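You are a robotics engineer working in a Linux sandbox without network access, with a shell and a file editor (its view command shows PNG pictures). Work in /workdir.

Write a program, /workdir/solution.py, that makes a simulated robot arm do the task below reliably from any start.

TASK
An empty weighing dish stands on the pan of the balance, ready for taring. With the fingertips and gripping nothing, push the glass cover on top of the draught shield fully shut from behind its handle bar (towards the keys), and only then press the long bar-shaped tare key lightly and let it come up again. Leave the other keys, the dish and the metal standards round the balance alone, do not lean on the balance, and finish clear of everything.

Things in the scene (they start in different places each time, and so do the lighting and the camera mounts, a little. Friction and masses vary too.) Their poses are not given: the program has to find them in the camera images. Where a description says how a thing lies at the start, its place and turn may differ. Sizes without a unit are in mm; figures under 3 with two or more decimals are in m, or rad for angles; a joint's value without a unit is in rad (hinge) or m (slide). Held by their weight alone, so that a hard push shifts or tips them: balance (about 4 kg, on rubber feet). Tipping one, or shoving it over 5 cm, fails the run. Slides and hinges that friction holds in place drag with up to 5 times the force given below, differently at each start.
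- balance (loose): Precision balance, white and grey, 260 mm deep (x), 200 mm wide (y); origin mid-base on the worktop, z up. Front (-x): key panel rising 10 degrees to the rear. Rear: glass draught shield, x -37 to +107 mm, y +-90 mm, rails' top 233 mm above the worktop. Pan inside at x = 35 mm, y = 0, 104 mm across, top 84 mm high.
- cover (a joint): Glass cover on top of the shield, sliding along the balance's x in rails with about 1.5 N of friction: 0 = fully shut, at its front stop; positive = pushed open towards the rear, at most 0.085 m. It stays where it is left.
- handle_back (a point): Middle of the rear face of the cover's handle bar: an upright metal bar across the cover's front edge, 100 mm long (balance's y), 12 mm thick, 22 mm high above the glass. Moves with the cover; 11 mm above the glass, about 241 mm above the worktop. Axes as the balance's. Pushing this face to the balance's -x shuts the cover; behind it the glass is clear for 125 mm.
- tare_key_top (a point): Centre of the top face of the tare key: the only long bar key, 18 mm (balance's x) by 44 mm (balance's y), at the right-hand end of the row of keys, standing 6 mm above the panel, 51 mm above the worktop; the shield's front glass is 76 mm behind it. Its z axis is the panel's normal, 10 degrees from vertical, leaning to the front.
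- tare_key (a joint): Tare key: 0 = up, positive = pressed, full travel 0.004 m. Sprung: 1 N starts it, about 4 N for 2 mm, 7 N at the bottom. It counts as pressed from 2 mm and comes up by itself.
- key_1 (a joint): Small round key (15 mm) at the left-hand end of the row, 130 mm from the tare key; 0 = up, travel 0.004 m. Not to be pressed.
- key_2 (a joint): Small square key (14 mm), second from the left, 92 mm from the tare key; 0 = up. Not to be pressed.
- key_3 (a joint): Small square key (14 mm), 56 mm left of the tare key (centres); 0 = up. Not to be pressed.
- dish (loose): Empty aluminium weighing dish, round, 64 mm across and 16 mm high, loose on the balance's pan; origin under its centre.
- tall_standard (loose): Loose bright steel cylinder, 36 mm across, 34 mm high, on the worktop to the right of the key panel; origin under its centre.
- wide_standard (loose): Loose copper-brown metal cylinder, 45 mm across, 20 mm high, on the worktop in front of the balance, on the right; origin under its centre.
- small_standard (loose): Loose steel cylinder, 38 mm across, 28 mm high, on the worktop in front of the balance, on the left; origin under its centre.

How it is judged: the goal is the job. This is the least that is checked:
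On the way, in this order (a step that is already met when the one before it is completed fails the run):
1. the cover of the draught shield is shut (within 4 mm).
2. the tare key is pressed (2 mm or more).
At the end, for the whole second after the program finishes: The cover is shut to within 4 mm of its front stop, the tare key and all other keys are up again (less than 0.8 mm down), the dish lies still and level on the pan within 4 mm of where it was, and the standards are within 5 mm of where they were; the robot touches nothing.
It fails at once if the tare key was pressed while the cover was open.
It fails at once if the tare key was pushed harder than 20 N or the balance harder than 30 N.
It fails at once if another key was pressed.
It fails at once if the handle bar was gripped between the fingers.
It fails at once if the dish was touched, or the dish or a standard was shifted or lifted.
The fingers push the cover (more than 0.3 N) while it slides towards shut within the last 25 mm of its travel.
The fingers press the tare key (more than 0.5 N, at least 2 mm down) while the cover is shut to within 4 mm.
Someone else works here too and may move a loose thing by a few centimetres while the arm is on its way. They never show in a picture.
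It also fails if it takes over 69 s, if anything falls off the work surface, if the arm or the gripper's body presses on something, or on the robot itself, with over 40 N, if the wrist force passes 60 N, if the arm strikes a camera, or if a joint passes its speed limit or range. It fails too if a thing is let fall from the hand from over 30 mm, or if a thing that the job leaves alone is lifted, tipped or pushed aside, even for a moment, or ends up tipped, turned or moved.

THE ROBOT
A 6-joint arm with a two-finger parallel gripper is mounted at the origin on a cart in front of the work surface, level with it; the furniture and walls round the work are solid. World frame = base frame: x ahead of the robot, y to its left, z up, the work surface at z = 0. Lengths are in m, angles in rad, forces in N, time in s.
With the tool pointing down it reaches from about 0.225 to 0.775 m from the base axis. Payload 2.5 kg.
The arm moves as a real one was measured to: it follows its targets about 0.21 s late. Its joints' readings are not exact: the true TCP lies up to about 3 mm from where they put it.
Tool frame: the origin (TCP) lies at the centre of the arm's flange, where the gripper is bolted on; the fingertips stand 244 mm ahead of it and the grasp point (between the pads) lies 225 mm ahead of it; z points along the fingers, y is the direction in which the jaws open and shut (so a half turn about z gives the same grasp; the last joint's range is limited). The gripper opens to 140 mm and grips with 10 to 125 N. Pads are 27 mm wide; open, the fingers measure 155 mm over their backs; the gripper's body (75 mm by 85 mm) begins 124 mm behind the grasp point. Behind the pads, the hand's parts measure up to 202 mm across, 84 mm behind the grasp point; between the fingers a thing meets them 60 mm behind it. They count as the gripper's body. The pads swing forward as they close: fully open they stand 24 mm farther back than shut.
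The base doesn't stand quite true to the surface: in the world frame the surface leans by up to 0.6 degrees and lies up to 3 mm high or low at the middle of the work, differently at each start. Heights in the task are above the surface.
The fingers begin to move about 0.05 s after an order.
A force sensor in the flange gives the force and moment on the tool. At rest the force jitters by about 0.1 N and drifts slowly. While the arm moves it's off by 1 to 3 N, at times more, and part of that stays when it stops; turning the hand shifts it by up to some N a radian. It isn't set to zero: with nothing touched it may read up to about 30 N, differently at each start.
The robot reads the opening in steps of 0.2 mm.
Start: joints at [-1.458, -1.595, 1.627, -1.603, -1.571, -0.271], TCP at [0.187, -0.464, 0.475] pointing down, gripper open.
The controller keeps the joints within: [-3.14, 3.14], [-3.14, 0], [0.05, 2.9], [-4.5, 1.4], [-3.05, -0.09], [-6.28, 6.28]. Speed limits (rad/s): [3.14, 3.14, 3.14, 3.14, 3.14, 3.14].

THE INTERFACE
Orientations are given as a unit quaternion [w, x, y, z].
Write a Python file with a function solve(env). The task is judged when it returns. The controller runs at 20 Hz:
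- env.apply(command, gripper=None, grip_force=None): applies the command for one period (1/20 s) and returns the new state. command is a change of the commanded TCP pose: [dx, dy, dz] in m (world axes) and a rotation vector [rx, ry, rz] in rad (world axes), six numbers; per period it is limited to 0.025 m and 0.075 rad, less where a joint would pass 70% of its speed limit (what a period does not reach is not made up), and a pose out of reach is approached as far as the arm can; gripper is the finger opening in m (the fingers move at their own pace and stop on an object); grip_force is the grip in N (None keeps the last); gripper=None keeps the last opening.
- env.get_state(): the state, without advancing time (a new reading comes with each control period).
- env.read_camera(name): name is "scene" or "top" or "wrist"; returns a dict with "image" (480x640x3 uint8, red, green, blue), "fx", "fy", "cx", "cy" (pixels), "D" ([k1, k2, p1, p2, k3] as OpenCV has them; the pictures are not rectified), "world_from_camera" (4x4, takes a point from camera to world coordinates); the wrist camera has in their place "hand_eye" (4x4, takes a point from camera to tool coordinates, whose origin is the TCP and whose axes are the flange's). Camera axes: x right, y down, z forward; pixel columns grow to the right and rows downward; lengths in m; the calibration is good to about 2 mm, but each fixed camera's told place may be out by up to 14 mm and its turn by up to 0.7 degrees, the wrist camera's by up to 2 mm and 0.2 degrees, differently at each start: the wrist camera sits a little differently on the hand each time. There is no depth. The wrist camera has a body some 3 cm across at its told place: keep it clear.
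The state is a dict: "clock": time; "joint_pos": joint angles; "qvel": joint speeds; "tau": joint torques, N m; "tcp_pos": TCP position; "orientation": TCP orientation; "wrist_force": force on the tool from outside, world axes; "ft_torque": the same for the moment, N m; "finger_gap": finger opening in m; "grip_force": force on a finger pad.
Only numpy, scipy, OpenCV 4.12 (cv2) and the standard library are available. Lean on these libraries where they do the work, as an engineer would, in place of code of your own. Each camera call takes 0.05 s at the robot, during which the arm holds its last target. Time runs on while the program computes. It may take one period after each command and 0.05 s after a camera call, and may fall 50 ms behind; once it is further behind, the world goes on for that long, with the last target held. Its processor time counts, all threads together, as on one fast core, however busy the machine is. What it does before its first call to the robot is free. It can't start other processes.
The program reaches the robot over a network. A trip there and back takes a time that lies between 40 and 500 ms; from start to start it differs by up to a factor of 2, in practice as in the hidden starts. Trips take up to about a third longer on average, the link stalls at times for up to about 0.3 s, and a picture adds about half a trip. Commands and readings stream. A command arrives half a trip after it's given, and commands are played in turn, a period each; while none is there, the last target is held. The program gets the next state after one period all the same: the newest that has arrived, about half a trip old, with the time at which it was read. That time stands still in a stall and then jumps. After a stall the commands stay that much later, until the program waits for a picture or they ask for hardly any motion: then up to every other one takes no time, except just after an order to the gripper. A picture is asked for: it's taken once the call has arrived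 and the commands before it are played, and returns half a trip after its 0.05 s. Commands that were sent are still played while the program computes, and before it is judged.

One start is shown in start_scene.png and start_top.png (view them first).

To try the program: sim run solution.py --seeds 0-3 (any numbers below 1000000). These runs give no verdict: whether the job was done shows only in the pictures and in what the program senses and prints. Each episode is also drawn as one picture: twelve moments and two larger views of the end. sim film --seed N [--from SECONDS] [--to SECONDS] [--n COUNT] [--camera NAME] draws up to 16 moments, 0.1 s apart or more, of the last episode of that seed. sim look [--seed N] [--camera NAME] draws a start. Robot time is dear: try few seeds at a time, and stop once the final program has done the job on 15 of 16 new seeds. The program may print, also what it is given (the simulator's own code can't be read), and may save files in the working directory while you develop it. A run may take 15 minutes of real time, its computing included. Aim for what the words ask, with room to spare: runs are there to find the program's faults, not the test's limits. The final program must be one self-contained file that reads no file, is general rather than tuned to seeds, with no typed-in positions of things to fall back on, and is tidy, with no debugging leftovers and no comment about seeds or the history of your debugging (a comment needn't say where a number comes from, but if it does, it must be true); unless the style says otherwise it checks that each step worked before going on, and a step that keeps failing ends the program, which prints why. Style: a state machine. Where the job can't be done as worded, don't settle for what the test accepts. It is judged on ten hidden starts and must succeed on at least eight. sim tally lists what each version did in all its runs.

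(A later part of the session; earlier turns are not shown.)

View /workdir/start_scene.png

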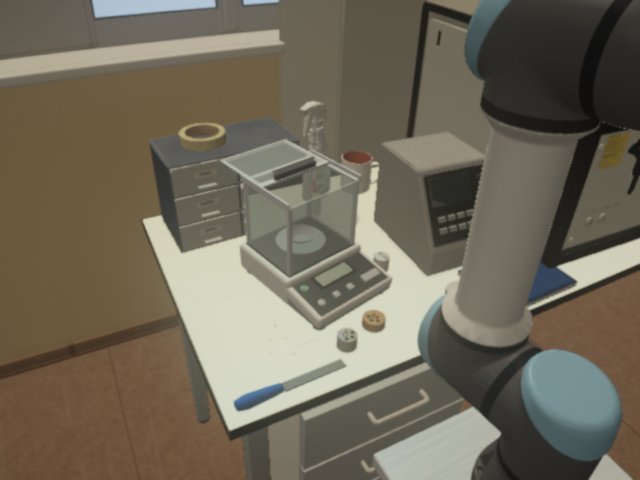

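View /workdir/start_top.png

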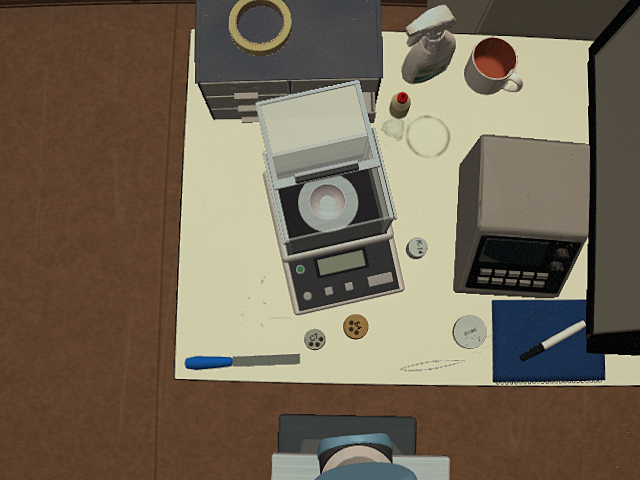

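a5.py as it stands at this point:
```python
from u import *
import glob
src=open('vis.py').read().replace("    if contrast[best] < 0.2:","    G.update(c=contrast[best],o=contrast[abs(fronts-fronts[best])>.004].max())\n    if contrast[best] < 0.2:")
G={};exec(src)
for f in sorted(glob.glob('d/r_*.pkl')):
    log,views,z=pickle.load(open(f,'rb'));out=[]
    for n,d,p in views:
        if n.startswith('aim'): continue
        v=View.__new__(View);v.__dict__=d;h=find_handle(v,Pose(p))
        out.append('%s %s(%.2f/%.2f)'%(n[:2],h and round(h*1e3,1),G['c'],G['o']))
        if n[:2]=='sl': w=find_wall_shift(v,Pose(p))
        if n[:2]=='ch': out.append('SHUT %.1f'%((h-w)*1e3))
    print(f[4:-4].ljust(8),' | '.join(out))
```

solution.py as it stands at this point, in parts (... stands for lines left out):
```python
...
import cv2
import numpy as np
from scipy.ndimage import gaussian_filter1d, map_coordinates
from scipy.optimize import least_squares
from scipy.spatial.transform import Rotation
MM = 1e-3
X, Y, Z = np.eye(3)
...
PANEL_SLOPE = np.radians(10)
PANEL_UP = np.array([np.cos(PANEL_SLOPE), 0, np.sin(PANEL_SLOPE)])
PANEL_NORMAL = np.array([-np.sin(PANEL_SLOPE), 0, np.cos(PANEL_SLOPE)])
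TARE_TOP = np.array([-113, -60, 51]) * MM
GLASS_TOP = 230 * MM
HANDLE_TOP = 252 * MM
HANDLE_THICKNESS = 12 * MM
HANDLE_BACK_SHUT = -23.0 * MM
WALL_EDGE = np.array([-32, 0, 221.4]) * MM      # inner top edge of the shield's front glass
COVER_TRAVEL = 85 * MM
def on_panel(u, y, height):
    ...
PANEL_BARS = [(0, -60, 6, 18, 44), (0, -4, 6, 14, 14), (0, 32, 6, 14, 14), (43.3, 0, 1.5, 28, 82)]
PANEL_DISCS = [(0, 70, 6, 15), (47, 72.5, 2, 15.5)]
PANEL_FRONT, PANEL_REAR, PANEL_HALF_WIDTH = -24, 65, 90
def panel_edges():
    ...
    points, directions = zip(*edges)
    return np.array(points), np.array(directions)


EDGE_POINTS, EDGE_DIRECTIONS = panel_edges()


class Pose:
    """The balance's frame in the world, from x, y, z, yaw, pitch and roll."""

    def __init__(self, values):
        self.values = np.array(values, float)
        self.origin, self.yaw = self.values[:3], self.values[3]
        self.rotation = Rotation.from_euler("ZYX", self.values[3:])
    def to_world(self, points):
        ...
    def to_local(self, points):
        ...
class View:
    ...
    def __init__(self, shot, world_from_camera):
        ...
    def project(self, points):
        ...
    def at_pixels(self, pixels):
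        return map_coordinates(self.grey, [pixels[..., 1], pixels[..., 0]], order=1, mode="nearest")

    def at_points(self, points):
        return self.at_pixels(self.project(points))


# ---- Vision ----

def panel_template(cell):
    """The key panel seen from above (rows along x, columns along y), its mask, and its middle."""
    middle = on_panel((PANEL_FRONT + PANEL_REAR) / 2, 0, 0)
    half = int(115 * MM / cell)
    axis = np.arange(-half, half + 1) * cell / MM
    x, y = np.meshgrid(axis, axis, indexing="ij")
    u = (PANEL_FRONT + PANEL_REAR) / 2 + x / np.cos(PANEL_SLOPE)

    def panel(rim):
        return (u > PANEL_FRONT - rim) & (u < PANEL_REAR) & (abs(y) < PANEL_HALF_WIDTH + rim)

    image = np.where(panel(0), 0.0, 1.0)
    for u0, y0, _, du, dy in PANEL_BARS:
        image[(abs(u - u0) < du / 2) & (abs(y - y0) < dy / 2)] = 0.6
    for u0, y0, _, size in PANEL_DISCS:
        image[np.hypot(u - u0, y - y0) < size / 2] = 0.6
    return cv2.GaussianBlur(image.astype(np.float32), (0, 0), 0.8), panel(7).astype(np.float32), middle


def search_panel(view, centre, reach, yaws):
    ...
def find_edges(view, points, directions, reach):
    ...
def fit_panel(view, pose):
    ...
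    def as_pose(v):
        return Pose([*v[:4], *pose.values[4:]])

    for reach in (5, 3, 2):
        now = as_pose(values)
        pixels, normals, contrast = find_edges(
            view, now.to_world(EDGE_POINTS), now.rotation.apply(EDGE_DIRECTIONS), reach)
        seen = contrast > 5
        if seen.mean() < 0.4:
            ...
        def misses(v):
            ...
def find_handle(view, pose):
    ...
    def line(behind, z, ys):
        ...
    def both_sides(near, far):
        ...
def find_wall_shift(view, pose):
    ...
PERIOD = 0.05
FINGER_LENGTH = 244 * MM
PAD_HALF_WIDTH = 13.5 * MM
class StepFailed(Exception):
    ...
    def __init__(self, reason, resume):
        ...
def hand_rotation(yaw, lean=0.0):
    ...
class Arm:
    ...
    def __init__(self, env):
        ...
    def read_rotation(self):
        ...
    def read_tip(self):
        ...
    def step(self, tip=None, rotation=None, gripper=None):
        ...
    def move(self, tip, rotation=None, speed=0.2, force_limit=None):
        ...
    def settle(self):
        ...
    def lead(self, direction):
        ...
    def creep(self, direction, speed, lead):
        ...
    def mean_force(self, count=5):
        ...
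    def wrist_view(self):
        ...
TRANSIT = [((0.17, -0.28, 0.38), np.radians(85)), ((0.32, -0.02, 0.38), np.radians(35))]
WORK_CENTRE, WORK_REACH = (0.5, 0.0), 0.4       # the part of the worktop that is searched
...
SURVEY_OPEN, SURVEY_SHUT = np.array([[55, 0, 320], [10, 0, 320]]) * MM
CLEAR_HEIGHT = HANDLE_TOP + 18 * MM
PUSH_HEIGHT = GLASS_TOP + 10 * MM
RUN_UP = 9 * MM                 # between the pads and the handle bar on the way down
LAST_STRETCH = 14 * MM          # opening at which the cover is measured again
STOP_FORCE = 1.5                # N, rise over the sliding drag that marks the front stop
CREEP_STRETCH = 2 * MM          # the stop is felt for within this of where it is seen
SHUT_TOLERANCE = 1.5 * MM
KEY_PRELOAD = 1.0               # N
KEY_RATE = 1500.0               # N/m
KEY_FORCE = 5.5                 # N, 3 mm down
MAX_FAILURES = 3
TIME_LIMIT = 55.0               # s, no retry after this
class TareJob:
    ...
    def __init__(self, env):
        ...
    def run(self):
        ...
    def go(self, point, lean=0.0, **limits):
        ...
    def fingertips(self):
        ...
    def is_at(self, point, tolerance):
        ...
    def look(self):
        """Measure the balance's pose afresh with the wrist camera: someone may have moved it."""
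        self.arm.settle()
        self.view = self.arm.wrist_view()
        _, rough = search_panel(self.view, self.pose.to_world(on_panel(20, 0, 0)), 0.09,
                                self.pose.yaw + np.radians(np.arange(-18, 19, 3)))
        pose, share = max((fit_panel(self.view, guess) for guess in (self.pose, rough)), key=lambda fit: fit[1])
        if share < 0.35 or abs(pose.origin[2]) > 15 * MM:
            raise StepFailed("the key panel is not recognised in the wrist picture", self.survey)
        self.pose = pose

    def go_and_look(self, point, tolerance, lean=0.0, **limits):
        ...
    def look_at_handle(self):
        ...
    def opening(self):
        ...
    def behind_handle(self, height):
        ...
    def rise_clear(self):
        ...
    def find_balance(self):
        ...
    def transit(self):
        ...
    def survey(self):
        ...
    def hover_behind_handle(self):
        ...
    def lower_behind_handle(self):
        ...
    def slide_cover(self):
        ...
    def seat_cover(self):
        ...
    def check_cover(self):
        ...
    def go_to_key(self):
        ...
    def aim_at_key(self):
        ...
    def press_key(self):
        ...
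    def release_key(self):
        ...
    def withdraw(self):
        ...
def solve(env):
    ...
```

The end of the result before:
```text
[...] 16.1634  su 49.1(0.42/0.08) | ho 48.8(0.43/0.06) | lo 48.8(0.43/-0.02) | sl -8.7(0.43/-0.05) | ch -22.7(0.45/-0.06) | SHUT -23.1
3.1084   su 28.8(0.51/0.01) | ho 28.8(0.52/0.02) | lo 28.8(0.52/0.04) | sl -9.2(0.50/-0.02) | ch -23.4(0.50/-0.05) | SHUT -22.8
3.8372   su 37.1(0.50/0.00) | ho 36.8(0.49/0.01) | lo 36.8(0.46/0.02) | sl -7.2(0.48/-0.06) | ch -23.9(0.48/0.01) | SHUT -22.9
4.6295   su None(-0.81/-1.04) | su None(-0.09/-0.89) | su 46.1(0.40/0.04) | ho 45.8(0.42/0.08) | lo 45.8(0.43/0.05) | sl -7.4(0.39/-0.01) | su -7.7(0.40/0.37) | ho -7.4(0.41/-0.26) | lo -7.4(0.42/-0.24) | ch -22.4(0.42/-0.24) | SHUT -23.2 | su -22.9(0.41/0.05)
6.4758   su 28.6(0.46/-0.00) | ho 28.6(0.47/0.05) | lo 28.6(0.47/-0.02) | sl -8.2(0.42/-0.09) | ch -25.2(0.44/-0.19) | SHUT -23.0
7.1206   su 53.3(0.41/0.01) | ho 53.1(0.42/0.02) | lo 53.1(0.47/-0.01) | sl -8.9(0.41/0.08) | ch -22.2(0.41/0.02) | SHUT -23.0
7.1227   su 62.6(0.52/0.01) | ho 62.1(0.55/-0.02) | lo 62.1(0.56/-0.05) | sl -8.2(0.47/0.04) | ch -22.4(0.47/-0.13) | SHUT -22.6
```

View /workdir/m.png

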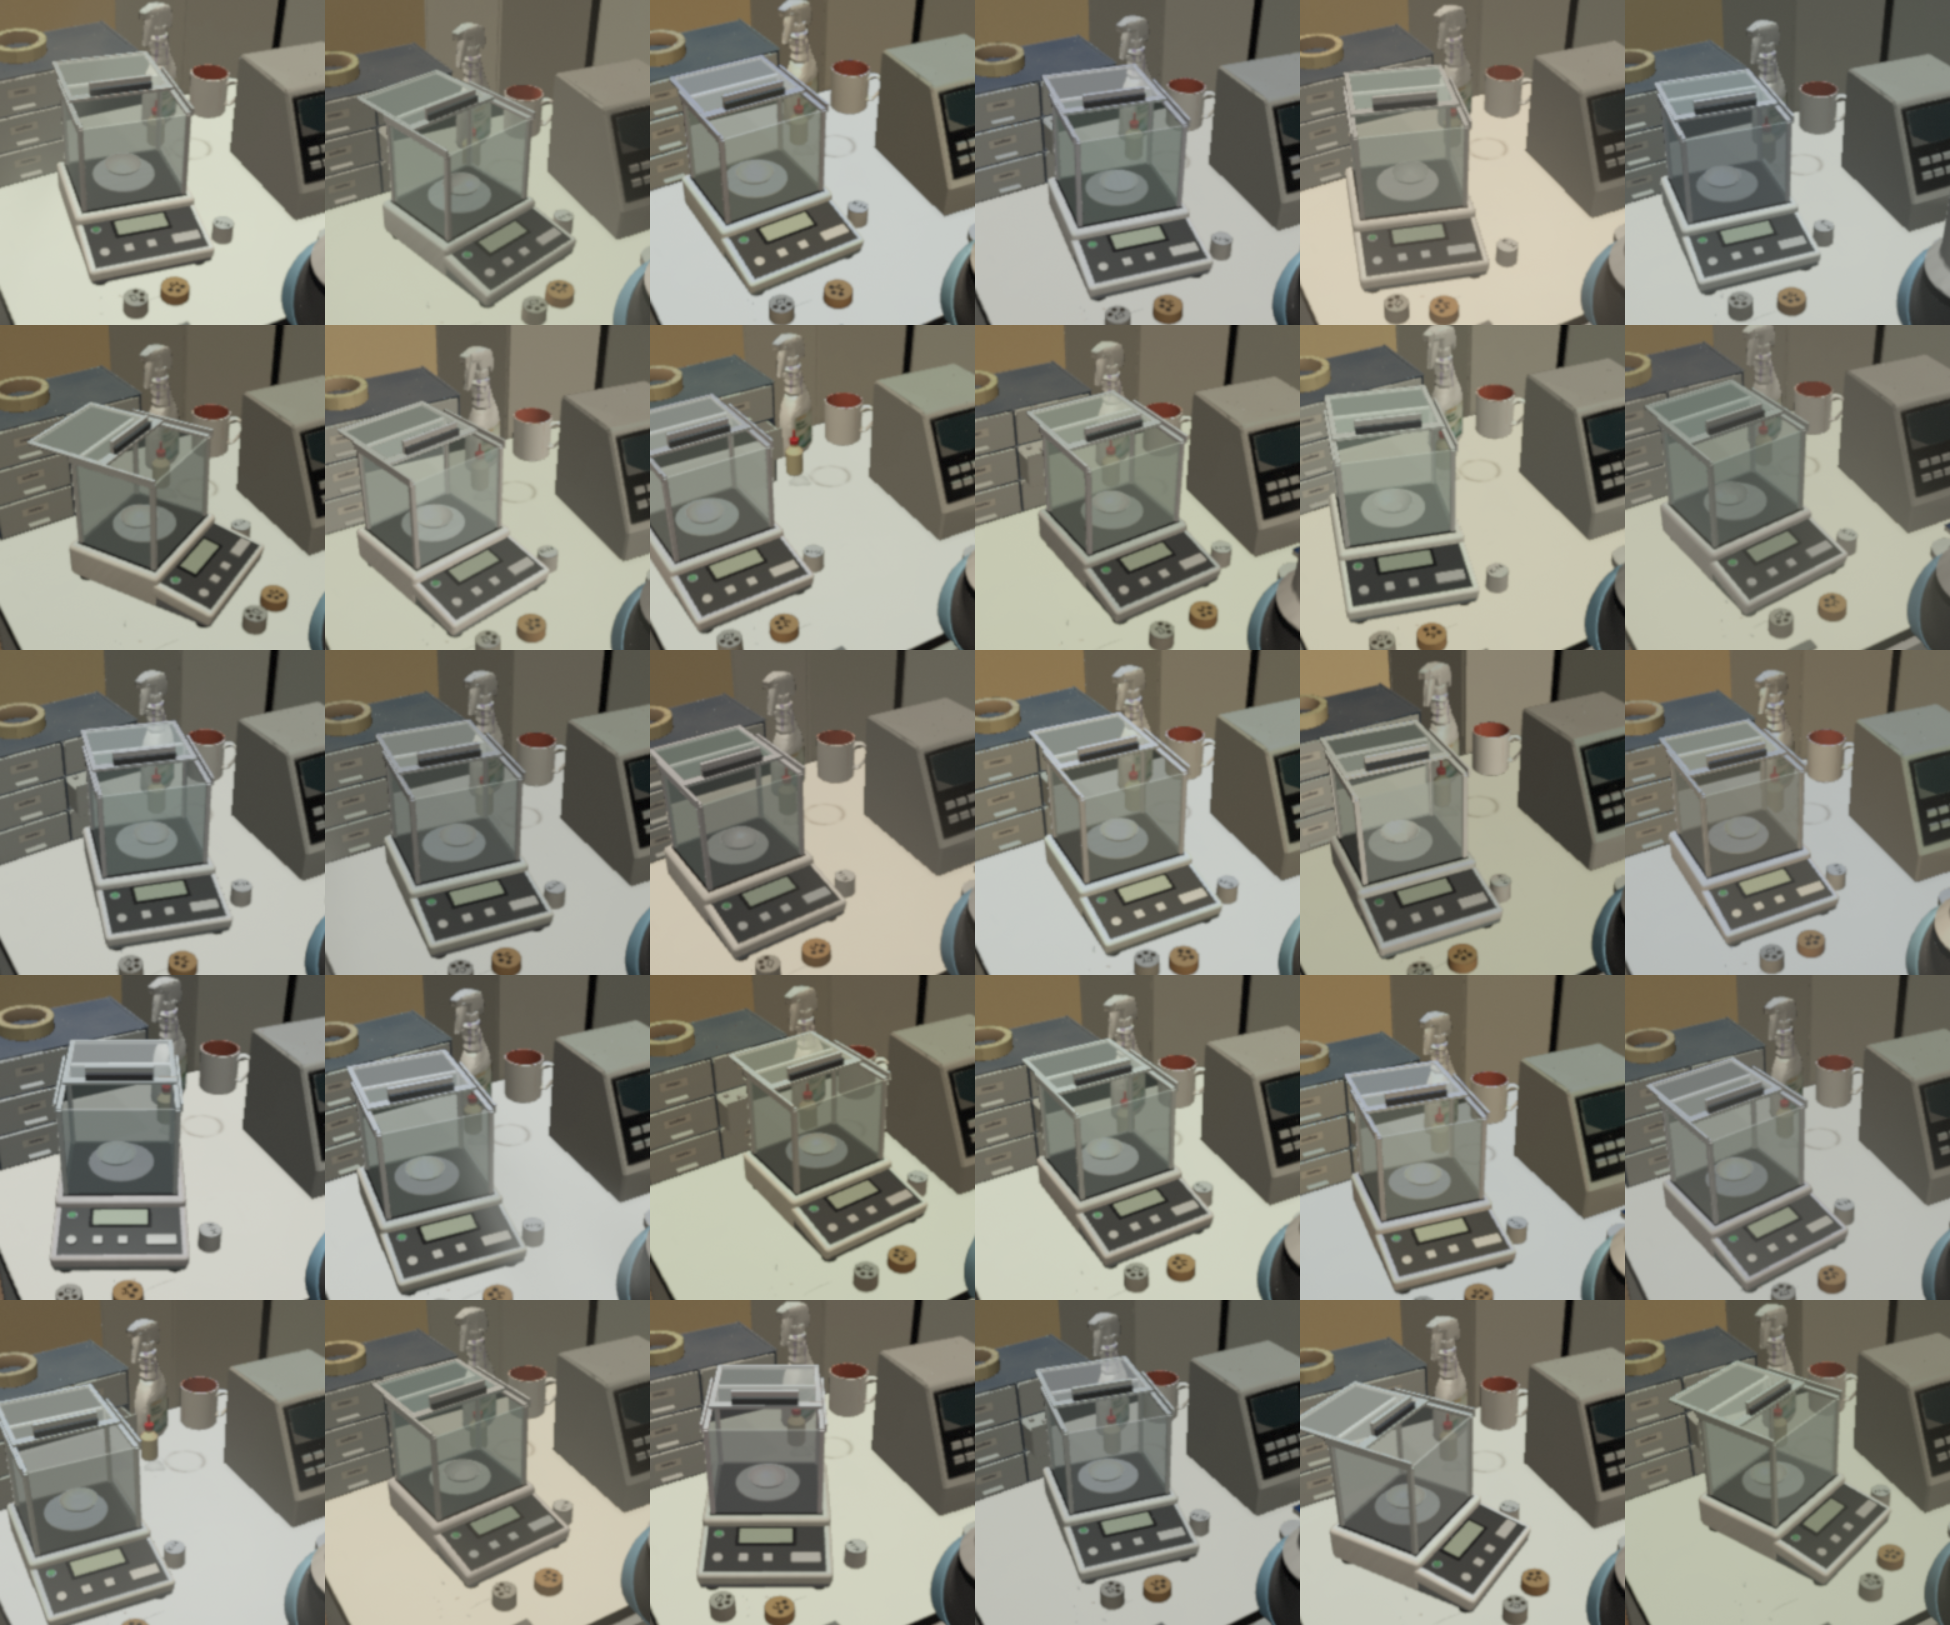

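```bash
cd /workdir; sed -i 's/HANDLE_BACK_SHUT = -23.2/HANDLE_BACK_SHUT = -23.0/' vis.py; cat vis.py ctl.py job.py > solution.py; cat solution.py dbg.py > dev.py; mkdir -p d/old; mv d/r_* d/old/; for s in 306-307 316 318; do sim run dev.py --seeds $s; done; python3 a5.py
```

```text
seed 306: ran (38.43 s, 1.43 s of it while the program computed)
  peaks (forces smoothed over 0.04 s; joint_speed as a share of its limit): {'wrist_N': 9.46, 'joint_speed': 0.63}
  printed:
      6.1 survey     sh 0.99 d [-6.1  0.8 -1.8] h 60.8 w -1.4 tip [ 59.9  -4.5 321.8] (array([550.8,  71.7,  -1.8]), 31)
      8.0 hover_behi sh 0.66 d [ 0.  -0.1  0.7] h 60.0 w -1.2 tip [ 83.3  -0.1 269.3] 
     10.1 lower_behi sh 0.78 d [-0.1 -0.1 -0. ] h 60.3 w -1.2 tip [ 82.7   0.  240. ] 
     15.1 slide_cove sh 0.96 d [ 0.2 -0.3 -0. ] h -6.5 w -1.0 tip [  5.1   0.6 239.9] 
     22.5 check_cove sh 0.98 d [0.3 0.2 0.3] h -24.0 w -2.0 tip [ -8.4  -0.  239.7] 
    Cover at its stop, seen +0.0 mm from shut; it dragged with 6.9 N.
     26.4 aim_at_key sh 0.72 d [ 0.2 -0.8  2.6] h None w None tip [-124.7  -59.5  117.4] 
     28.6 aim_at_key sh 0.46 d [-0.2 -0.3  0.2] h None w None tip [-114.2  -59.9   59.7] 
    Tare key pressed 3.1 mm with 5.8 N.
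    Done: cover shut, tare key pressed and released, arm clear.
    tag 9.1393
seed 307: ran (36.34 s, 1.31 s of it while the program computed)
  peaks (forces smoothed over 0.04 s; joint_speed as a share of its limit): {'wrist_N': 11.6, 'joint_speed': 0.63}
  printed:
      6.0 survey     sh 0.98 d [ -6.  -16.3  -3.4] h 35.8 w 0.4 tip [ 64.9  14.8 323.4] (array([567.6, 115. ,  -3.4]), 14)
      7.8 hover_behi sh 0.98 d [-0.2 -0.2  0.2] h 35.8 w 0.6 tip [ 58.4   0.2 269.8] 
     10.1 lower_behi sh 0.98 d [0.1 0.  0.1] h 35.8 w -1.2 tip [ 58.2   0.  239.9] 
     14.2 slide_cove sh 0.95 d [0.  0.2 0.5] h -9.0 w 0.4 tip [  5.2   0.1 239.7] 
     20.8 check_cove sh 0.97 d [0.2 0.1 0. ] h -22.5 w -0.8 tip [ -4.6  -0.1 240. ] 
    Cover at its stop, seen +0.1 mm from shut; it dragged with 7.4 N.
     24.6 aim_at_key sh 0.58 d [ 0.2 -0.1  1.6] h None w None tip [-125.2  -60.2  118.3] 
     26.7 aim_at_key sh 0.42 d [-0.3 -0.3  0.4] h None w None tip [-114.2  -59.9   59.5] 
    Tare key pressed 2.9 mm with 6.0 N.
    Done: cover shut, tare key pressed and released, arm clear.
    tag 11.3342
seed 306 drawn, picture: /workdir/pics/film_24_306.png
seed 307 drawn, picture: /workdir/pics/film_24_307.png
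2 run
seed 316: ran (35.04 s, 1.38 s of it while the program computed)
  peaks (forces smoothed over 0.04 s; joint_speed as a share of its limit): {'wrist_N': 8.51, 'joint_speed': 0.63}
  printed:
      5.7 survey     sh 0.98 d [ 8.4  0.2 -0.6] h 29.8 w None tip [ 46.7  -0.3 320.6] (array([562.3, 129.7,  -0.6]), -6)
      7.5 hover_behi sh 0.97 d [-0.1 -0.2  0.2] h 29.8 w -4.0 tip [ 52.3   0.3 269.8] 
      9.5 lower_behi sh 0.97 d [-0.1 -0.2  0.1] h 29.8 w -1.2 tip [ 52.3   0.1 239.8] 
     13.0 slide_cove sh 0.88 d [0.2 0.2 0.8] h -9.5 w -1.4 tip [  4.6   0.  239. ] 
     19.8 check_cove sh 0.88 d [ 0.2 -0.  -0.3] h -24.5 w -2.8 tip [ -6.1   0.  240.2] 
    Cover at its stop, seen -0.1 mm from shut; it dragged with 4.0 N.
     23.5 aim_at_key sh 0.61 d [-0.1 -0.   1.8] h None w None tip [-125.2  -59.7  118.1] 
     25.5 aim_at_key sh 0.44 d [-0.2 -0.6  0.3] h None w None tip [-114.4  -59.3   59.5] 
    Tare key pressed 3.2 mm with 5.8 N.
    Done: cover shut, tare key pressed and released, arm clear.
    tag 2.9976
seed 316 drawn, picture: /workdir/pics/film_25_316.png
1 run
seed 318: ran (36.78 s, 1.34 s of it while the program computed)
  peaks (forces smoothed over 0.04 s; joint_speed as a share of its limit): {'wrist_N': 7.4, 'joint_speed': 0.63}
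  printed:
      6.2 survey     sh 0.97 d [13.5  1.7 -4. ] h 42.8 w -0.6 tip [ 43.5  -7.4 324. ] (array([559.2, 140.4,  -4. ]), -25)
      8.0 hover_behi sh 0.97 d [ 0.  -0.4  0.3] h 42.5 w -0.4 tip [ 65.    0.3 269.8] 
     10.1 lower_behi sh 0.90 d [-0.1 -0.1  0. ] h 42.8 w -0.6 tip [ 65.    0.1 240. ] 
     14.3 slide_cove sh 0.98 d [ 0.2  0.2 -0.1] h -7.5 w -0.8 tip [  4.8  -0.1 240. ] 
     21.3 check_cove sh 0.99 d [ 0.3 -0.2  0. ] h -23.7 w -1.8 tip [ -7.2   0.  240. ] 
    Cover at its stop, seen +0.1 mm from shut; it dragged with 4.2 N.
     25.2 aim_at_key sh 0.72 d [ 0.4 -0.5  1.5] h None w None tip [-125.5  -60.1  118.5] 
     27.4 aim_at_key sh 0.48 d [-0.4 -0.1  0.4] h None w None tip [-114.4  -59.6   59.5] 
    Tare key pressed 3.0 mm with 5.6 N.
    Done: cover shut, tare key pressed and released, arm clear.
    tag 13.2624
seed 318 drawn, picture: /workdir/pics/film_26_318.png
1 run
11.3342  su 35.8(0.49/0.04) | ho 35.8(0.49/0.04) | lo 35.8(0.48/0.04) | sl -9.0(0.48/-0.02) | ch -22.5(0.48/-0.07) | SHUT -22.9
13.2624  su 42.8(0.47/-0.02) | ho 42.5(0.47/0.00) | lo 42.8(0.45/-0.02) | sl -7.5(0.48/-0.11) | ch -23.7(0.49/-0.18) | SHUT -22.9
2.9976   su 29.8(0.34/0.01) | ho 29.8(0.36/0.05) | lo 29.8(0.36/0.05) | sl -9.5(0.36/-0.28) | ch -24.5(0.36/-0.30) | SHUT -23.1
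9.1393   su 60.8(0.51/-0.07) | ho 60.0(0.52/-0.06) | lo 60.3(0.52/-0.04) | sl -6.5(0.44/-0.13) | ch -24.0(0.44/-0.08) | SHUT -23.0
```

```bash
cd /workdir; python3 - <<'E'
s=open('job.py').read()
s=s.replace("if share < 0.35 or","if share < 0.3 or")
s=s.replace('''        """Measure the balance's pose afresh with the wrist camera: someone may have moved it."""''','''        """Measure the balance's pose afresh with the wrist camera: someone may have moved it.

        Close above the key the hand hides about half of the panel's outline.
        """''')
open('job.py','w').write(s)
s=open('vis.py').read()
s=s.replace("seen.mean() < 0.4","seen.mean() < 0.3")
s=s.replace("# ---- Vision ----\n\ndef panel_template","def panel_template").replace("class Pose:","# ---- Vision ----\n\nclass Pose:")
open('vis.py','w').write(s)
E
cat vis.py ctl.py job.py > solution.py; sed -n '/^# ---- The arm/,$p' solution.py; sim run solution.py --seeds 1000-1007 | grep -v drawn
```

```text
# ---- The arm ----
PERIOD = 0.05
FINGER_LENGTH = 244 * MM
PAD_HALF_WIDTH = 13.5 * MM


class StepFailed(Exception):
    """A step did not work; `resume` is the state from which to try again."""

    def __init__(self, reason, resume):
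        super().__init__(reason)
        self.resume = resume


def hand_rotation(yaw, lean=0.0):
    """Fingers down, jaws along the balance's y, wrist camera on the keys' side, leaning to the front."""
    return Rotation.from_euler("ZY", [yaw, np.pi - lean])


class Arm:
    """Streams targets for the shut fingertips and keeps the newest reading."""

    def __init__(self, env):
        self.env = env
        self.state = env.get_state()
        self.tip, self.rotation = self.read_tip(), self.read_rotation()

    def read_rotation(self):
        return Rotation.from_quat(self.state["orientation"], scalar_first=True)

    def read_tip(self):
        return self.state["tcp_pos"] + self.read_rotation().apply(FINGER_LENGTH * Z)

    def step(self, tip=None, rotation=None, gripper=None):
        tip = self.tip if tip is None else tip
        rotation = self.rotation if rotation is None else rotation
        shift = tip - self.tip - rotation.apply(FINGER_LENGTH * Z) + self.rotation.apply(FINGER_LENGTH * Z)
        self.state = self.env.apply(np.r_[shift, (rotation * self.rotation.inv()).as_rotvec()], gripper=gripper)
        self.tip, self.rotation = tip, rotation

    def move(self, tip, rotation=None, speed=0.2, force_limit=None):
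        """Smooth straight move at a mean `speed`. Backs off and returns False if it meets over `force_limit`."""
        start, facing, zero = self.tip, self.rotation, self.state["wrist_force"]
        turn = np.zeros(3) if rotation is None else (rotation * facing.inv()).as_rotvec()
        distance = np.linalg.norm(tip - start)
        count = int(max(distance / speed, np.linalg.norm(turn) / 0.6, 2.2 * np.sqrt(distance), 0.2) / PERIOD)
        for u in 0.5 - 0.5 * np.cos(np.pi * np.arange(1, count + 1) / count):
            self.step(start + u * (tip - start), Rotation.from_rotvec(u * turn) * facing)
            if force_limit and np.linalg.norm(self.state["wrist_force"] - zero) > force_limit:
                self.move(self.read_tip() - 3 * MM * (tip - start) / max(distance, MM))
                return False
        return True

    def settle(self):
        """Hold until the readings show the arm at rest near its target (a load holds it back by up to 1 mm).

        If it never gets there, the place it has reached is taken as the target.
        """
        recent = []
        for _ in range(int(2.5 / PERIOD)):
            self.step()
            now, tip = self.state["clock"], self.read_tip()
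            recent.append((now, tip))
            earlier = [past for clock, past in recent if clock < now - 0.12]
            if (earlier and np.linalg.norm(tip - earlier[-1]) < 0.15 * MM
                    and np.linalg.norm(tip - self.tip) < 1.3 * MM):
                return
        self.tip, self.rotation = self.read_tip(), self.read_rotation()

    def lead(self, direction):
        """How far the target is ahead of the newest reading."""
        return (self.tip - self.read_tip()) @ direction

    def creep(self, direction, speed, lead):
        """One period along `direction`, never more than `lead` ahead of the newest reading.

        This bounds the overrun after a contact, however late the readings are.
        """
        room = lead - self.lead(direction)
        self.step(self.tip + direction * np.clip(room, 0, speed * PERIOD))

    def mean_force(self, count=5):
        forces = []
        for _ in range(count):
            self.step()
            forces.append(self.state["wrist_force"])
        return np.mean(forces, axis=0)

    def wrist_view(self):
        shot = self.env.read_camera("wrist")
        self.state = self.env.get_state()
        world_from_tool = np.eye(4)
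        world_from_tool[:3, :3], world_from_tool[:3, 3] = self.read_rotation().as_matrix(), self.state["tcp_pos"]
        return View(shot, world_from_tool @ shot["hand_eye"])


# ---- The job ----
# Fingertip waypoints and hand yaws that swing close round the base, inside the cabinet on the right.
TRANSIT = [((0.17, -0.28, 0.38), np.radians(85)), ((0.32, -0.02, 0.38), np.radians(35))]
WORK_CENTRE, WORK_REACH = (0.5, 0.0), 0.4       # the part of the worktop that is searched
# Fingertip places, in the balance's frame, from which the camera sees the panel and the bar's front face.
SURVEY_OPEN, SURVEY_SHUT = np.array([[55, 0, 320], [10, 0, 320]]) * MM
CLEAR_HEIGHT = HANDLE_TOP + 18 * MM
PUSH_HEIGHT = GLASS_TOP + 10 * MM
RUN_UP = 9 * MM                 # between the pads and the handle bar on the way down
LAST_STRETCH = 14 * MM          # opening at which the cover is measured again
STOP_FORCE = 1.5                # N, rise over the sliding drag that marks the front stop
CREEP_STRETCH = 2 * MM          # the stop is felt for within this of where it is seen
SHUT_TOLERANCE = 1.5 * MM
KEY_PRELOAD = 1.0               # N
KEY_RATE = 1500.0               # N/m
KEY_FORCE = 5.5                 # N, 3 mm down
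MAX_FAILURES = 3
TIME_LIMIT = 55.0               # s, no retry after this


class TareJob:
    """State machine: each state does one step, checks it and returns the next state."""

    def __init__(self, env):
        self.env = env
        self.arm = Arm(env)
        self.pose = None            # of the balance
        self.view = None            # newest wrist picture
        self.handle_back = None     # x in the balance's frame
        self.handle_back_shut = None
        self.pad_offset = None      # from the bar's rear face to the fingertips' middle while pushing
        self.drag = 0.0             # force that slides the cover
        self.sag = 0.0              # how far that force holds the arm back
        self.cover_shut = False
        self.key_depth = None
        self.no_load = None         # force reading with nothing touched
        self.failures = {}

    def run(self):
        state = self.find_balance
        while state:
            try:
                state = state()
            except StepFailed as failure:
                name = state.__name__
                self.failures[name] = self.failures.get(name, 0) + 1
                print(f"{name}: {failure}")
                self.rise_clear()
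                if self.failures[name] >= MAX_FAILURES or self.arm.state["clock"] > TIME_LIMIT:
                    print(f"Giving up in {name}: {failure}")
                    return
                state = failure.resume
        print("Done: cover shut, tare key pressed and released, arm clear.")

    # Helpers

    def go(self, point, lean=0.0, **limits):
        """Move the fingertips to a point in the balance's frame."""
        return self.arm.move(self.pose.to_world(point), hand_rotation(self.pose.yaw, lean), **limits)

    def fingertips(self):
        """The fingertips' target in the balance's frame."""
        return self.pose.to_local(self.arm.tip)

    def is_at(self, point, tolerance):
        return np.linalg.norm(self.pose.to_local(self.arm.read_tip()) - point) < tolerance

    def look(self):
        """Measure the balance's pose afresh with the wrist camera: someone may have moved it.

        Close above the key the hand hides about half of the panel's outline.
        """
        self.arm.settle()
        self.view = self.arm.wrist_view()
        _, rough = search_panel(self.view, self.pose.to_world(on_panel(20, 0, 0)), 0.09,
                                self.pose.yaw + np.radians(np.arange(-18, 19, 3)))
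        pose, share = max((fit_panel(self.view, guess) for guess in (self.pose, rough)), key=lambda fit: fit[1])
        if share < 0.3 or abs(pose.origin[2]) > 15 * MM:
            raise StepFailed("the key panel is not recognised in the wrist picture", self.survey)
        self.pose = pose

    def go_and_look(self, point, tolerance, lean=0.0, **limits):
        """Go to a point in the balance's frame, and again until a fresh picture agrees."""
        for _ in range(3):
            if not self.go(point, lean, **limits):
                raise StepFailed("the hand met something on its way", self.survey)
            self.look()
            if self.is_at(point, tolerance):
                return
        raise StepFailed("the fingertips do not get to their place over the balance", self.survey)

    def look_at_handle(self):
        self.look()
        self.handle_back = find_handle(self.view, self.pose)
        if self.handle_back is None:
            raise StepFailed("the handle bar is not recognised in the wrist picture", self.survey)

    def opening(self):
        return self.handle_back - self.handle_back_shut

    def behind_handle(self, height):
        return np.array([self.handle_back + PAD_HALF_WIDTH + RUN_UP, 0, height])

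    def rise_clear(self):
        """Take the fingertips off whatever they are at and up above the handle bar."""
        if self.pose is None or self.fingertips()[2] > CLEAR_HEIGHT - 5 * MM:
            return
        if self.fingertips()[2] > GLASS_TOP:
            self.arm.move(self.arm.tip + self.pose.rotation.apply(3 * MM * X), speed=0.02)
        up = -self.arm.rotation.apply(Z)
        self.arm.move(self.arm.tip + up * (CLEAR_HEIGHT + 10 * MM - self.fingertips()[2]) / up[2])

    # States

    def find_balance(self):
        self.arm.step(gripper=0.0)
        shot = self.env.read_camera("top")
        score, pose = search_panel(View(shot, shot["world_from_camera"]), WORK_CENTRE, WORK_REACH,
                                   np.radians(np.arange(-60, 61, 5)))
        if score < 0.55:
            raise StepFailed("the balance is not recognised in the top picture", self.find_balance)
        self.pose = pose
        return self.transit

    def transit(self):
        for point, yaw in TRANSIT:
            self.arm.move(np.array(point), hand_rotation(yaw), speed=0.25)
        return self.survey

    def survey(self):
        for spot in (SURVEY_OPEN, SURVEY_SHUT) if self.pad_offset is None else (SURVEY_SHUT,):
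            self.go_and_look(spot, tolerance=20 * MM)
            self.handle_back = find_handle(self.view, self.pose)
            if self.handle_back is not None:
                break
        else:
            raise StepFailed("the handle bar is not recognised in the wrist picture", self.survey)
        if self.arm.state["finger_gap"] > 3 * MM:
            self.arm.step(gripper=0.0)
            raise StepFailed("the fingers are not shut", self.survey)
        if self.cover_shut and abs(self.opening()) < SHUT_TOLERANCE:
            return self.go_to_key
        return self.hover_behind_handle

    def hover_behind_handle(self):
        for _ in range(3):
            self.go(self.behind_handle(CLEAR_HEIGHT))
            self.look_at_handle()
            if self.is_at(self.behind_handle(CLEAR_HEIGHT), 4 * MM):
                return self.lower_behind_handle
        raise StepFailed("the fingertips do not get above the place behind the handle bar", self.survey)

    def lower_behind_handle(self):
        if not self.go(self.behind_handle(PUSH_HEIGHT), speed=0.03, force_limit=6):
            raise StepFailed("the fingers met something on the way down", self.survey)
        self.look_at_handle()
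        if not self.is_at(self.behind_handle(PUSH_HEIGHT), 4 * MM):
            raise StepFailed("the fingertips are not behind the handle bar", self.survey)
        self.no_load = self.arm.mean_force()
        return self.slide_cover if self.pad_offset is None else self.seat_cover

    def slide_cover(self):
        """Push the cover most of the way, then see how far the bar is from the stop and the fingers."""
        target = min(HANDLE_BACK_SHUT + LAST_STRETCH, self.handle_back - 3 * MM)
        if not self.go([target + PAD_HALF_WIDTH, 0, PUSH_HEIGHT], speed=0.02, force_limit=16):
            raise StepFailed("the cover is jammed", self.survey)
        self.look_at_handle()
        if abs(self.handle_back - target) > 6 * MM:
            raise StepFailed("the cover did not follow the fingers", self.survey)
        wall_shift = find_wall_shift(self.view, self.pose)
        if wall_shift is None:
            raise StepFailed("the shield's front glass is not recognised in the wrist picture", self.survey)
        self.handle_back_shut = HANDLE_BACK_SHUT + wall_shift
        self.pad_offset = self.fingertips()[0] - self.handle_back
        return self.seat_cover

    def seat_cover(self):
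        """Creep up to the front stop: a hard push this high up would tip the balance."""
        arm, forward = self.arm, -self.pose.rotation.apply(X)
        stop = self.handle_back_shut + self.pad_offset
        if not self.go([stop + CREEP_STRETCH, 0, PUSH_HEIGHT], speed=0.008, force_limit=16):
            raise StepFailed("the cover is jammed", self.survey)
        arm.settle()
        self.drag = max(self.drag, (self.no_load - arm.mean_force()) @ forward)
        self.sag = max(self.sag, arm.lead(forward))
        forces = [self.drag] * 3
        for _ in range(int(10 / PERIOD)):
            arm.creep(forward, 1.0 * MM, self.sag + 0.3 * MM)
            forces.append((self.no_load - arm.state["wrist_force"]) @ forward)
            felt = np.mean(forces[-3:]) > self.drag + STOP_FORCE
            if felt or self.fingertips()[0] < stop - 2 * CREEP_STRETCH:
                break
        arm.move(arm.tip - forward * 5 * MM, speed=0.02)
        if not felt:
            raise StepFailed("the cover's front stop was not felt", self.survey)
        return self.check_cover

    def check_cover(self):
        self.look_at_handle()
        self.cover_shut = abs(self.opening()) < SHUT_TOLERANCE
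        if not self.cover_shut:
            raise StepFailed(f"the cover is seen {self.opening() / MM:+.1f} mm from shut", self.survey)
        print(f"Cover at its stop, seen {self.opening() / MM:+.1f} mm from shut; it dragged with {self.drag:.1f} N.")
        return self.go_to_key

    def go_to_key(self):
        self.rise_clear()
        self.go(TARE_TOP + PANEL_NORMAL * (CLEAR_HEIGHT + 10 * MM - TARE_TOP[2]) / PANEL_NORMAL[2], PANEL_SLOPE)
        return self.aim_at_key

    def aim_at_key(self):
        self.go_and_look(TARE_TOP + 70 * MM * PANEL_NORMAL, 6 * MM, PANEL_SLOPE, speed=0.15, force_limit=12)
        self.go_and_look(TARE_TOP + 9 * MM * PANEL_NORMAL, 3 * MM, PANEL_SLOPE, speed=0.06, force_limit=12)
        return self.press_key

    def press_key(self):
        """Creep down, leading the readings by no more than the travel that the key's spring has left."""
        arm, down = self.arm, -self.pose.rotation.apply(PANEL_NORMAL)
        key_top, rest_lead = self.pose.to_world(TARE_TOP), arm.lead(down)
        self.go(TARE_TOP + 8 * MM * PANEL_NORMAL, PANEL_SLOPE)
        free, loads = [-arm.state["wrist_force"] @ down], []
        force, first_touch = 0.0, -8 * MM
        for _ in range(int(10 / PERIOD)):
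            arm.creep(down, 4 * MM, rest_lead + (KEY_FORCE + 0.2 - max(force, 2.5)) / KEY_RATE)
            depth = (arm.read_tip() - key_top) @ down
            loads.append(-arm.state["wrist_force"] @ down)
            force = np.mean(loads[-3:]) - np.median(free)
            if force < KEY_PRELOAD:
                first_touch = depth
                if depth < -3 * MM:
                    free.append(loads[-1])
            if force > KEY_FORCE - 0.4 or depth > 8 * MM:
                break
        arm.settle()
        force = -arm.mean_force() @ down - np.median(free)
        travel = (arm.read_tip() - key_top) @ down - first_touch
        if force < KEY_FORCE - 0.9 or travel < 2 * MM:
            raise StepFailed(f"the key gave {travel / MM:.1f} mm under {force:.1f} N", self.survey)
        self.key_depth = min(travel, (force - KEY_PRELOAD) / KEY_RATE)
        print(f"Tare key pressed {self.key_depth / MM:.1f} mm with {force:.1f} N.")
        return self.release_key

    def release_key(self):
        """Ease off and feel that the key follows the fingertips up, then leave it."""
        arm, up = self.arm, self.pose.rotation.apply(PANEL_NORMAL)
        arm.move(arm.tip + up * (self.key_depth - 0.8 * MM), speed=0.008)
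        arm.settle()
        following = arm.mean_force() @ up
        arm.move(arm.tip + up * 4 * MM, speed=0.01)
        arm.settle()
        if following - arm.mean_force() @ up < 0.5 * KEY_PRELOAD:
            raise StepFailed("the tare key did not come up with the fingers", self.survey)
        return self.withdraw

    def withdraw(self):
        point = TARE_TOP + 150 * MM * PANEL_NORMAL
        self.go(point, PANEL_SLOPE, speed=0.15)
        self.arm.settle()
        if not self.is_at(point, 10 * MM):
            raise StepFailed("the arm did not get clear", self.withdraw)
        return None


def solve(env):
    TareJob(env).run()
seed 1000: ran (35.58 s, 1.23 s of it while the program computed)
  peaks (forces smoothed over 0.04 s; joint_speed as a share of its limit): {'wrist_N': 11.75, 'joint_speed': 0.63}
  printed:
    Cover at its stop, seen -0.0 mm from shut; it dragged with 6.3 N.
    Tare key pressed 3.2 mm with 6.2 N.
    Done: cover shut, tare key pressed and released, arm clear.
seed 1001: ran (36.08 s, 1.29 s of it while the program computed)
  peaks (forces smoothed over 0.04 s; joint_speed as a share of its limit): {'wrist_N': 5.8, 'joint_speed': 0.62}
  printed:
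    Cover at its stop, seen +0.1 mm from shut; it dragged with 2.7 N.
    Tare key pressed 2.9 mm with 5.7 N.
    Done: cover shut, tare key pressed and released, arm clear.
seed 1002: ran (36.57 s, 1.27 s of it while the program computed)
  peaks (forces smoothed over 0.04 s; joint_speed as a share of its limit): {'wrist_N': 7.28, 'joint_speed': 0.63}
  printed:
    Cover at its stop, seen +0.1 mm from shut; it dragged with 3.7 N.
    Tare key pressed 3.2 mm with 5.9 N.
    Done: cover shut, tare key pressed and released, arm clear.
seed 1003: ran (37.24 s, 1.24 s of it while the program computed)
  peaks (forces smoothed over 0.04 s; joint_speed as a share of its limit): {'wrist_N': 6.39, 'joint_speed': 0.63}
  printed:
    Cover at its stop, seen +0.0 mm from shut; it dragged with 2.6 N.
    Tare key pressed 3.0 mm with 5.8 N.
    Done: cover shut, tare key pressed and released, arm clear.
seed 1004: ran (39.97 s, 1.26 s of it while the program computed)
  peaks (forces smoothed over 0.04 s; joint_speed as a share of its limit): {'wrist_N': 6.7, 'joint_speed': 0.63}
  printed:
    Cover at its stop, seen -0.1 mm from shut; it dragged with 1.5 N.
    Tare key pressed 3.2 mm with 6.0 N.
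    Done: cover shut, tare key pressed and released, arm clear.
seed 1005: ran (40.19 s, 1.26 s of it while the program computed)
  peaks (forces smoothed over 0.04 s; joint_speed as a share of its limit): {'wrist_N': 10.14, 'joint_speed': 0.63}
  printed:
    Cover at its stop, seen +0.3 mm from shut; it dragged with 5.7 N.
    Tare key pressed 3.3 mm with 5.9 N.
    Done: cover shut, tare key pressed and released, arm clear.
seed 1006: ran (35.27 s, 1.25 s of it while the program computed)
  peaks (forces smoothed over 0.04 s; joint_speed as a share of its limit): {'wrist_N': 10.62, 'joint_speed': 0.63}
  printed:
    Cover at its stop, seen +0.1 mm from shut; it dragged with 5.9 N.
    Tare key pressed 3.2 mm with 5.8 N.
    Done: cover shut, tare key pressed and released, arm clear.
seed 1007: ran (38.16 s, 1.18 s of it while the program computed)
  peaks (forces smoothed over 0.04 s; joint_speed as a share of its limit): {'wrist_N': 9.06, 'joint_speed': 0.63}
  printed:
    Cover at its stop, seen -0.0 mm from shut; it dragged with 5.5 N.
    Tare key pressed 3.2 mm with 5.9 N.
    Done: cover shut, tare key pressed and released, arm clear.
8 run
```

```bash
cd /workdir; sim run solution.py --seeds 1008-1015 | tee o.txt | grep -v drawn; sim tally; python3 -c "
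import cv2,glob,numpy as np
I=[cv2.imread(sorted(glob.glob(f'pics/film_*_{s}.png'))[-1])[675:,:] for s in range(1000,1016)]
I=[np.hstack([i[120:330,130:480],i[100:310,720:1000]]) for i in I]
I+= [I[0]*0]*2
cv2.imwrite('m.png',np.vstack([np.hstack(I[i:i+3]) for i in range(0,18,3)]))"; ls pics/film_*_1012.png
```

View /workdir/m.png

```text
seed 1008: ran (38.87 s, 1.17 s of it while the program computed)
  peaks (forces smoothed over 0.04 s; joint_speed as a share of its limit): {'wrist_N': 9.18, 'joint_speed': 0.63}
  printed:
    Cover at its stop, seen -0.0 mm from shut; it dragged with 5.7 N.
    Tare key pressed 3.0 mm with 6.0 N.
    Done: cover shut, tare key pressed and released, arm clear.
seed 1009: ran (36.63 s, 1.21 s of it while the program computed)
  peaks (forces smoothed over 0.04 s; joint_speed as a share of its limit): {'wrist_N': 7.75, 'joint_speed': 0.63}
  printed:
    Cover at its stop, seen -0.1 mm from shut; it dragged with 4.6 N.
    Tare key pressed 3.1 mm with 5.9 N.
    Done: cover shut, tare key pressed and released, arm clear.
seed 1010: ran (37.03 s, 1.29 s of it while the program computed)
  peaks (forces smoothed over 0.04 s; joint_speed as a share of its limit): {'wrist_N': 8.31, 'joint_speed': 0.63}
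  printed:
    Cover at its stop, seen -0.0 mm from shut; it dragged with 4.9 N.
    Tare key pressed 3.2 mm with 6.0 N.
    Done: cover shut, tare key pressed and released, arm clear.
seed 1011: ran (36.09 s, 1.3 s of it while the program computed)
  peaks (forces smoothed over 0.04 s; joint_speed as a share of its limit): {'wrist_N': 10.3, 'joint_speed': 0.63}
  printed:
    Cover at its stop, seen +0.2 mm from shut; it dragged with 5.9 N.
    Tare key pressed 2.8 mm with 5.7 N.
    Done: cover shut, tare key pressed and released, arm clear.
seed 1012: ran (36.44 s, 1.07 s of it while the program computed)
  peaks (forces smoothed over 0.04 s; joint_speed as a share of its limit): {'wrist_N': 6.71, 'joint_speed': 0.63}
  printed:
    Cover at its stop, seen -0.2 mm from shut; it dragged with 2.5 N.
    Tare key pressed 3.3 mm with 6.2 N.
    Done: cover shut, tare key pressed and released, arm clear.
seed 1013: ran (36.79 s, 1.15 s of it while the program computed)
  peaks (forces smoothed over 0.04 s; joint_speed as a share of its limit): {'wrist_N': 7.09, 'joint_speed': 0.63}
  printed:
    Cover at its stop, seen -0.2 mm from shut; it dragged with 4.5 N.
    Tare key pressed 3.0 mm with 5.6 N.
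    Done: cover shut, tare key pressed and released, arm clear.
seed 1014: ran (36.66 s, 1.21 s of it while the program computed)
  peaks (forces smoothed over 0.04 s; joint_speed as a share of its limit): {'wrist_N': 7.16, 'joint_speed': 0.63}
  printed:
    Cover at its stop, seen -0.0 mm from shut; it dragged with 3.9 N.
    Tare key pressed 3.2 mm with 6.0 N.
    Done: cover shut, tare key pressed and released, arm clear.
seed 1015: ran (36.48 s, 1.13 s of it while the program computed)
  peaks (forces smoothed over 0.04 s; joint_speed as a share of its limit): {'wrist_N': 6.26, 'joint_speed': 0.63}
  printed:
    Cover at its stop, seen +0.0 mm from shut; it dragged with 3.1 N.
    Tare key pressed 2.9 mm with 5.3 N.
    Done: cover shut, tare key pressed and released, arm clear.
8 run
version 1, p0.py: 1 runs, on seeds 1; peak wrist force 0 N, highest fall 0 mm, largest shift of a thing to be left alone 0 mm
version 2, p1.py: 1 runs, on seeds 1; peak wrist force 1 N, highest fall 0 mm, largest shift of a thing to be left alone 0 mm
version 3, p2.py: 1 runs, on seeds 2; peak wrist force 9 N, highest fall 0 mm, largest shift of a thing to be left alone 0 mm
version 4, dev.py: 3 runs, on seeds 2-4; peak wrist force 13 N, highest fall 0 mm, largest shift of a thing to be left alone 0 mm
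version 5, dev.py: 6 runs, on seeds 5-10; peak wrist force 13 N, highest fall 0 mm, largest shift of a thing to be left alone 0 mm
version 6, inj.py: 1 runs, on seeds 10; peak wrist force 7 N, highest fall 0 mm, largest shift of a thing to be left alone 0 mm
version 7, solution.py: 8 runs, on seeds 100-107; peak wrist force 10 N, highest fall 0 mm, largest shift of a thing to be left alone 0 mm
version 8, dev.py: 1 runs, on seeds 106; peak wrist force 5 N, highest fall 0 mm, largest shift of a thing to be left alone 0 mm
version 9, dev.py: 4 runs, on seeds 306-307,316,318; peak wrist force 12 N, highest fall 0 mm, largest shift of a thing to be left alone 0 mm
version 10, solution.py as it stands: 16 runs, on seeds 1000-1015; peak wrist force 12 N, highest fall 0 mm, largest shift of a thing to be left alone 0 mm
pics/film_42_1012.png
```

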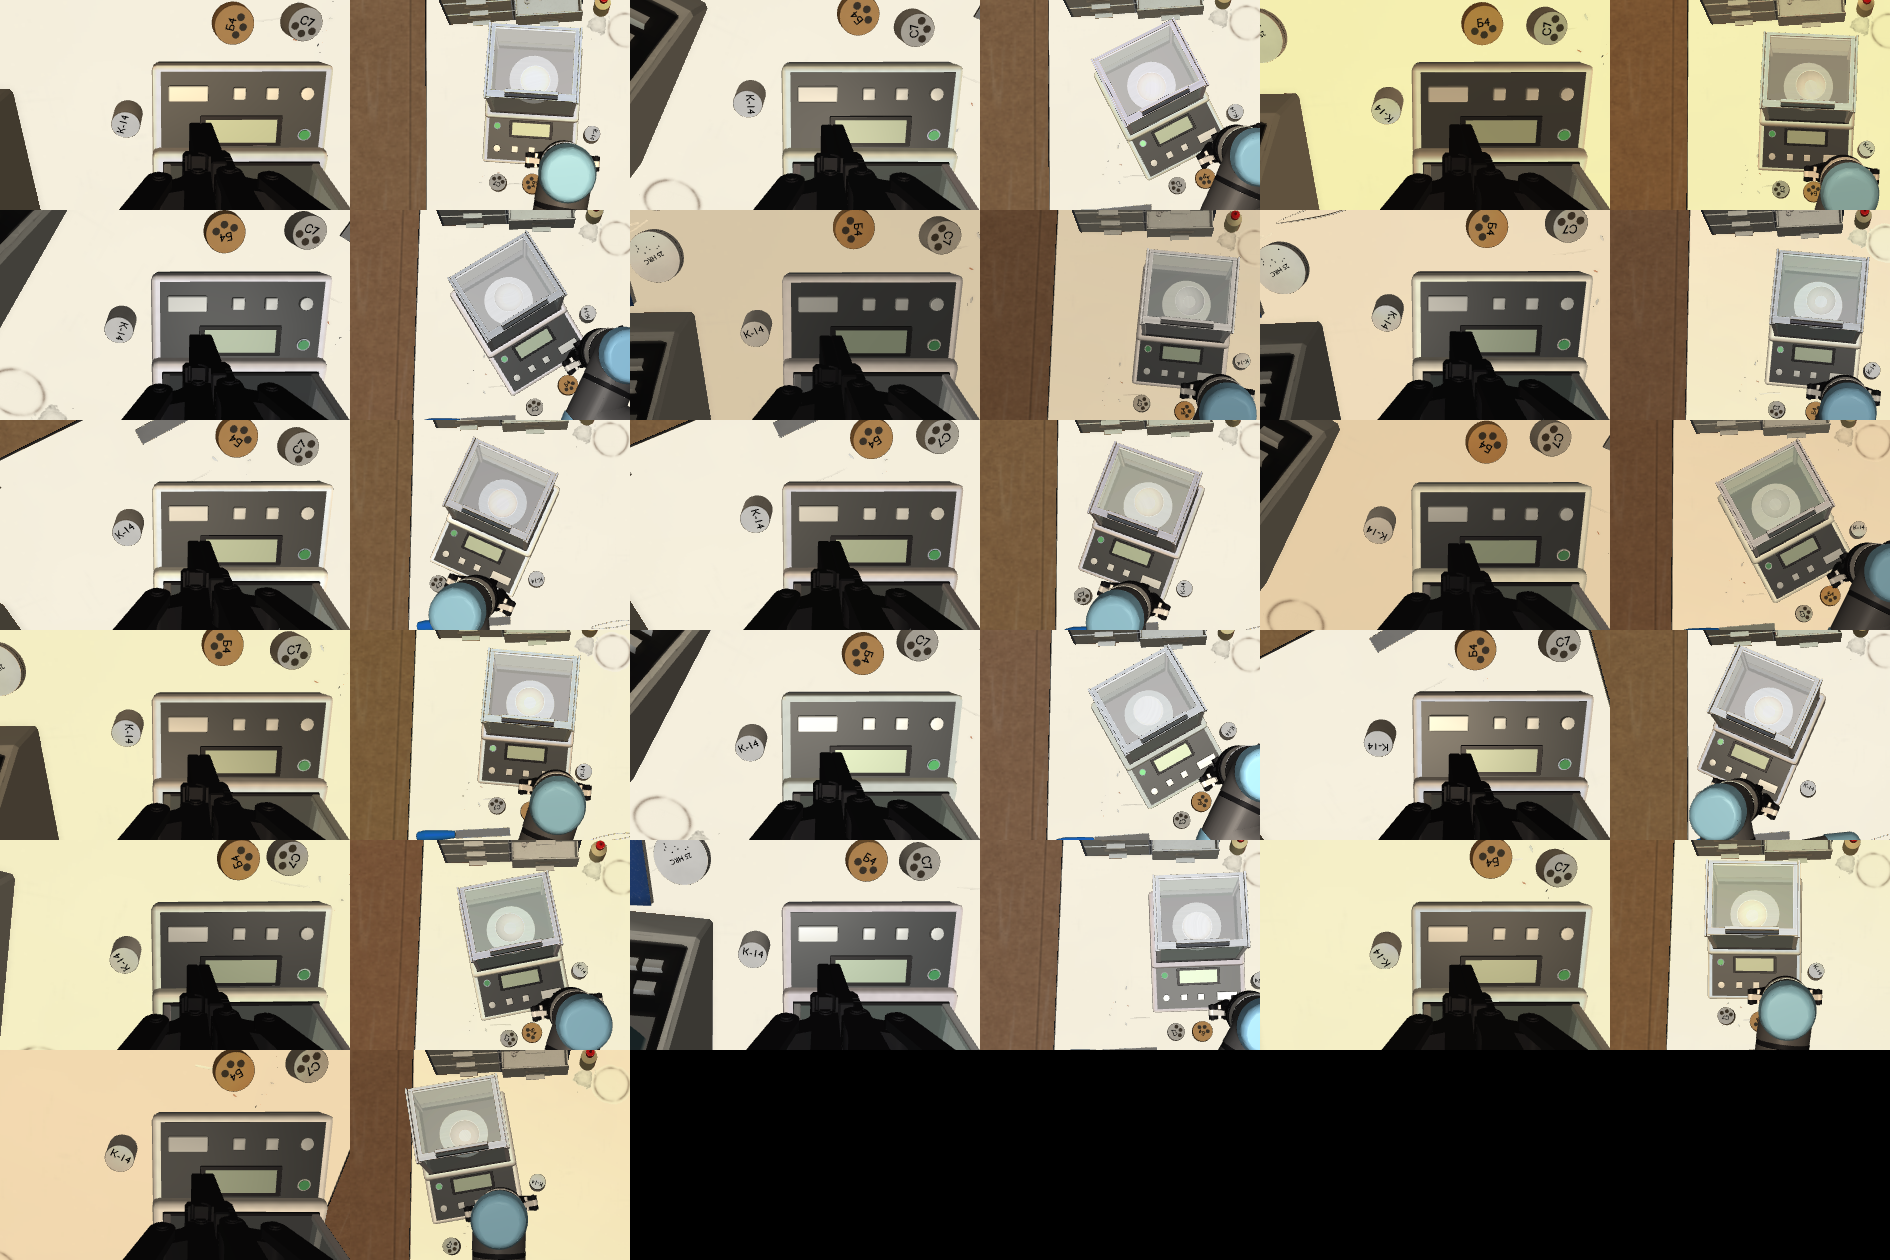

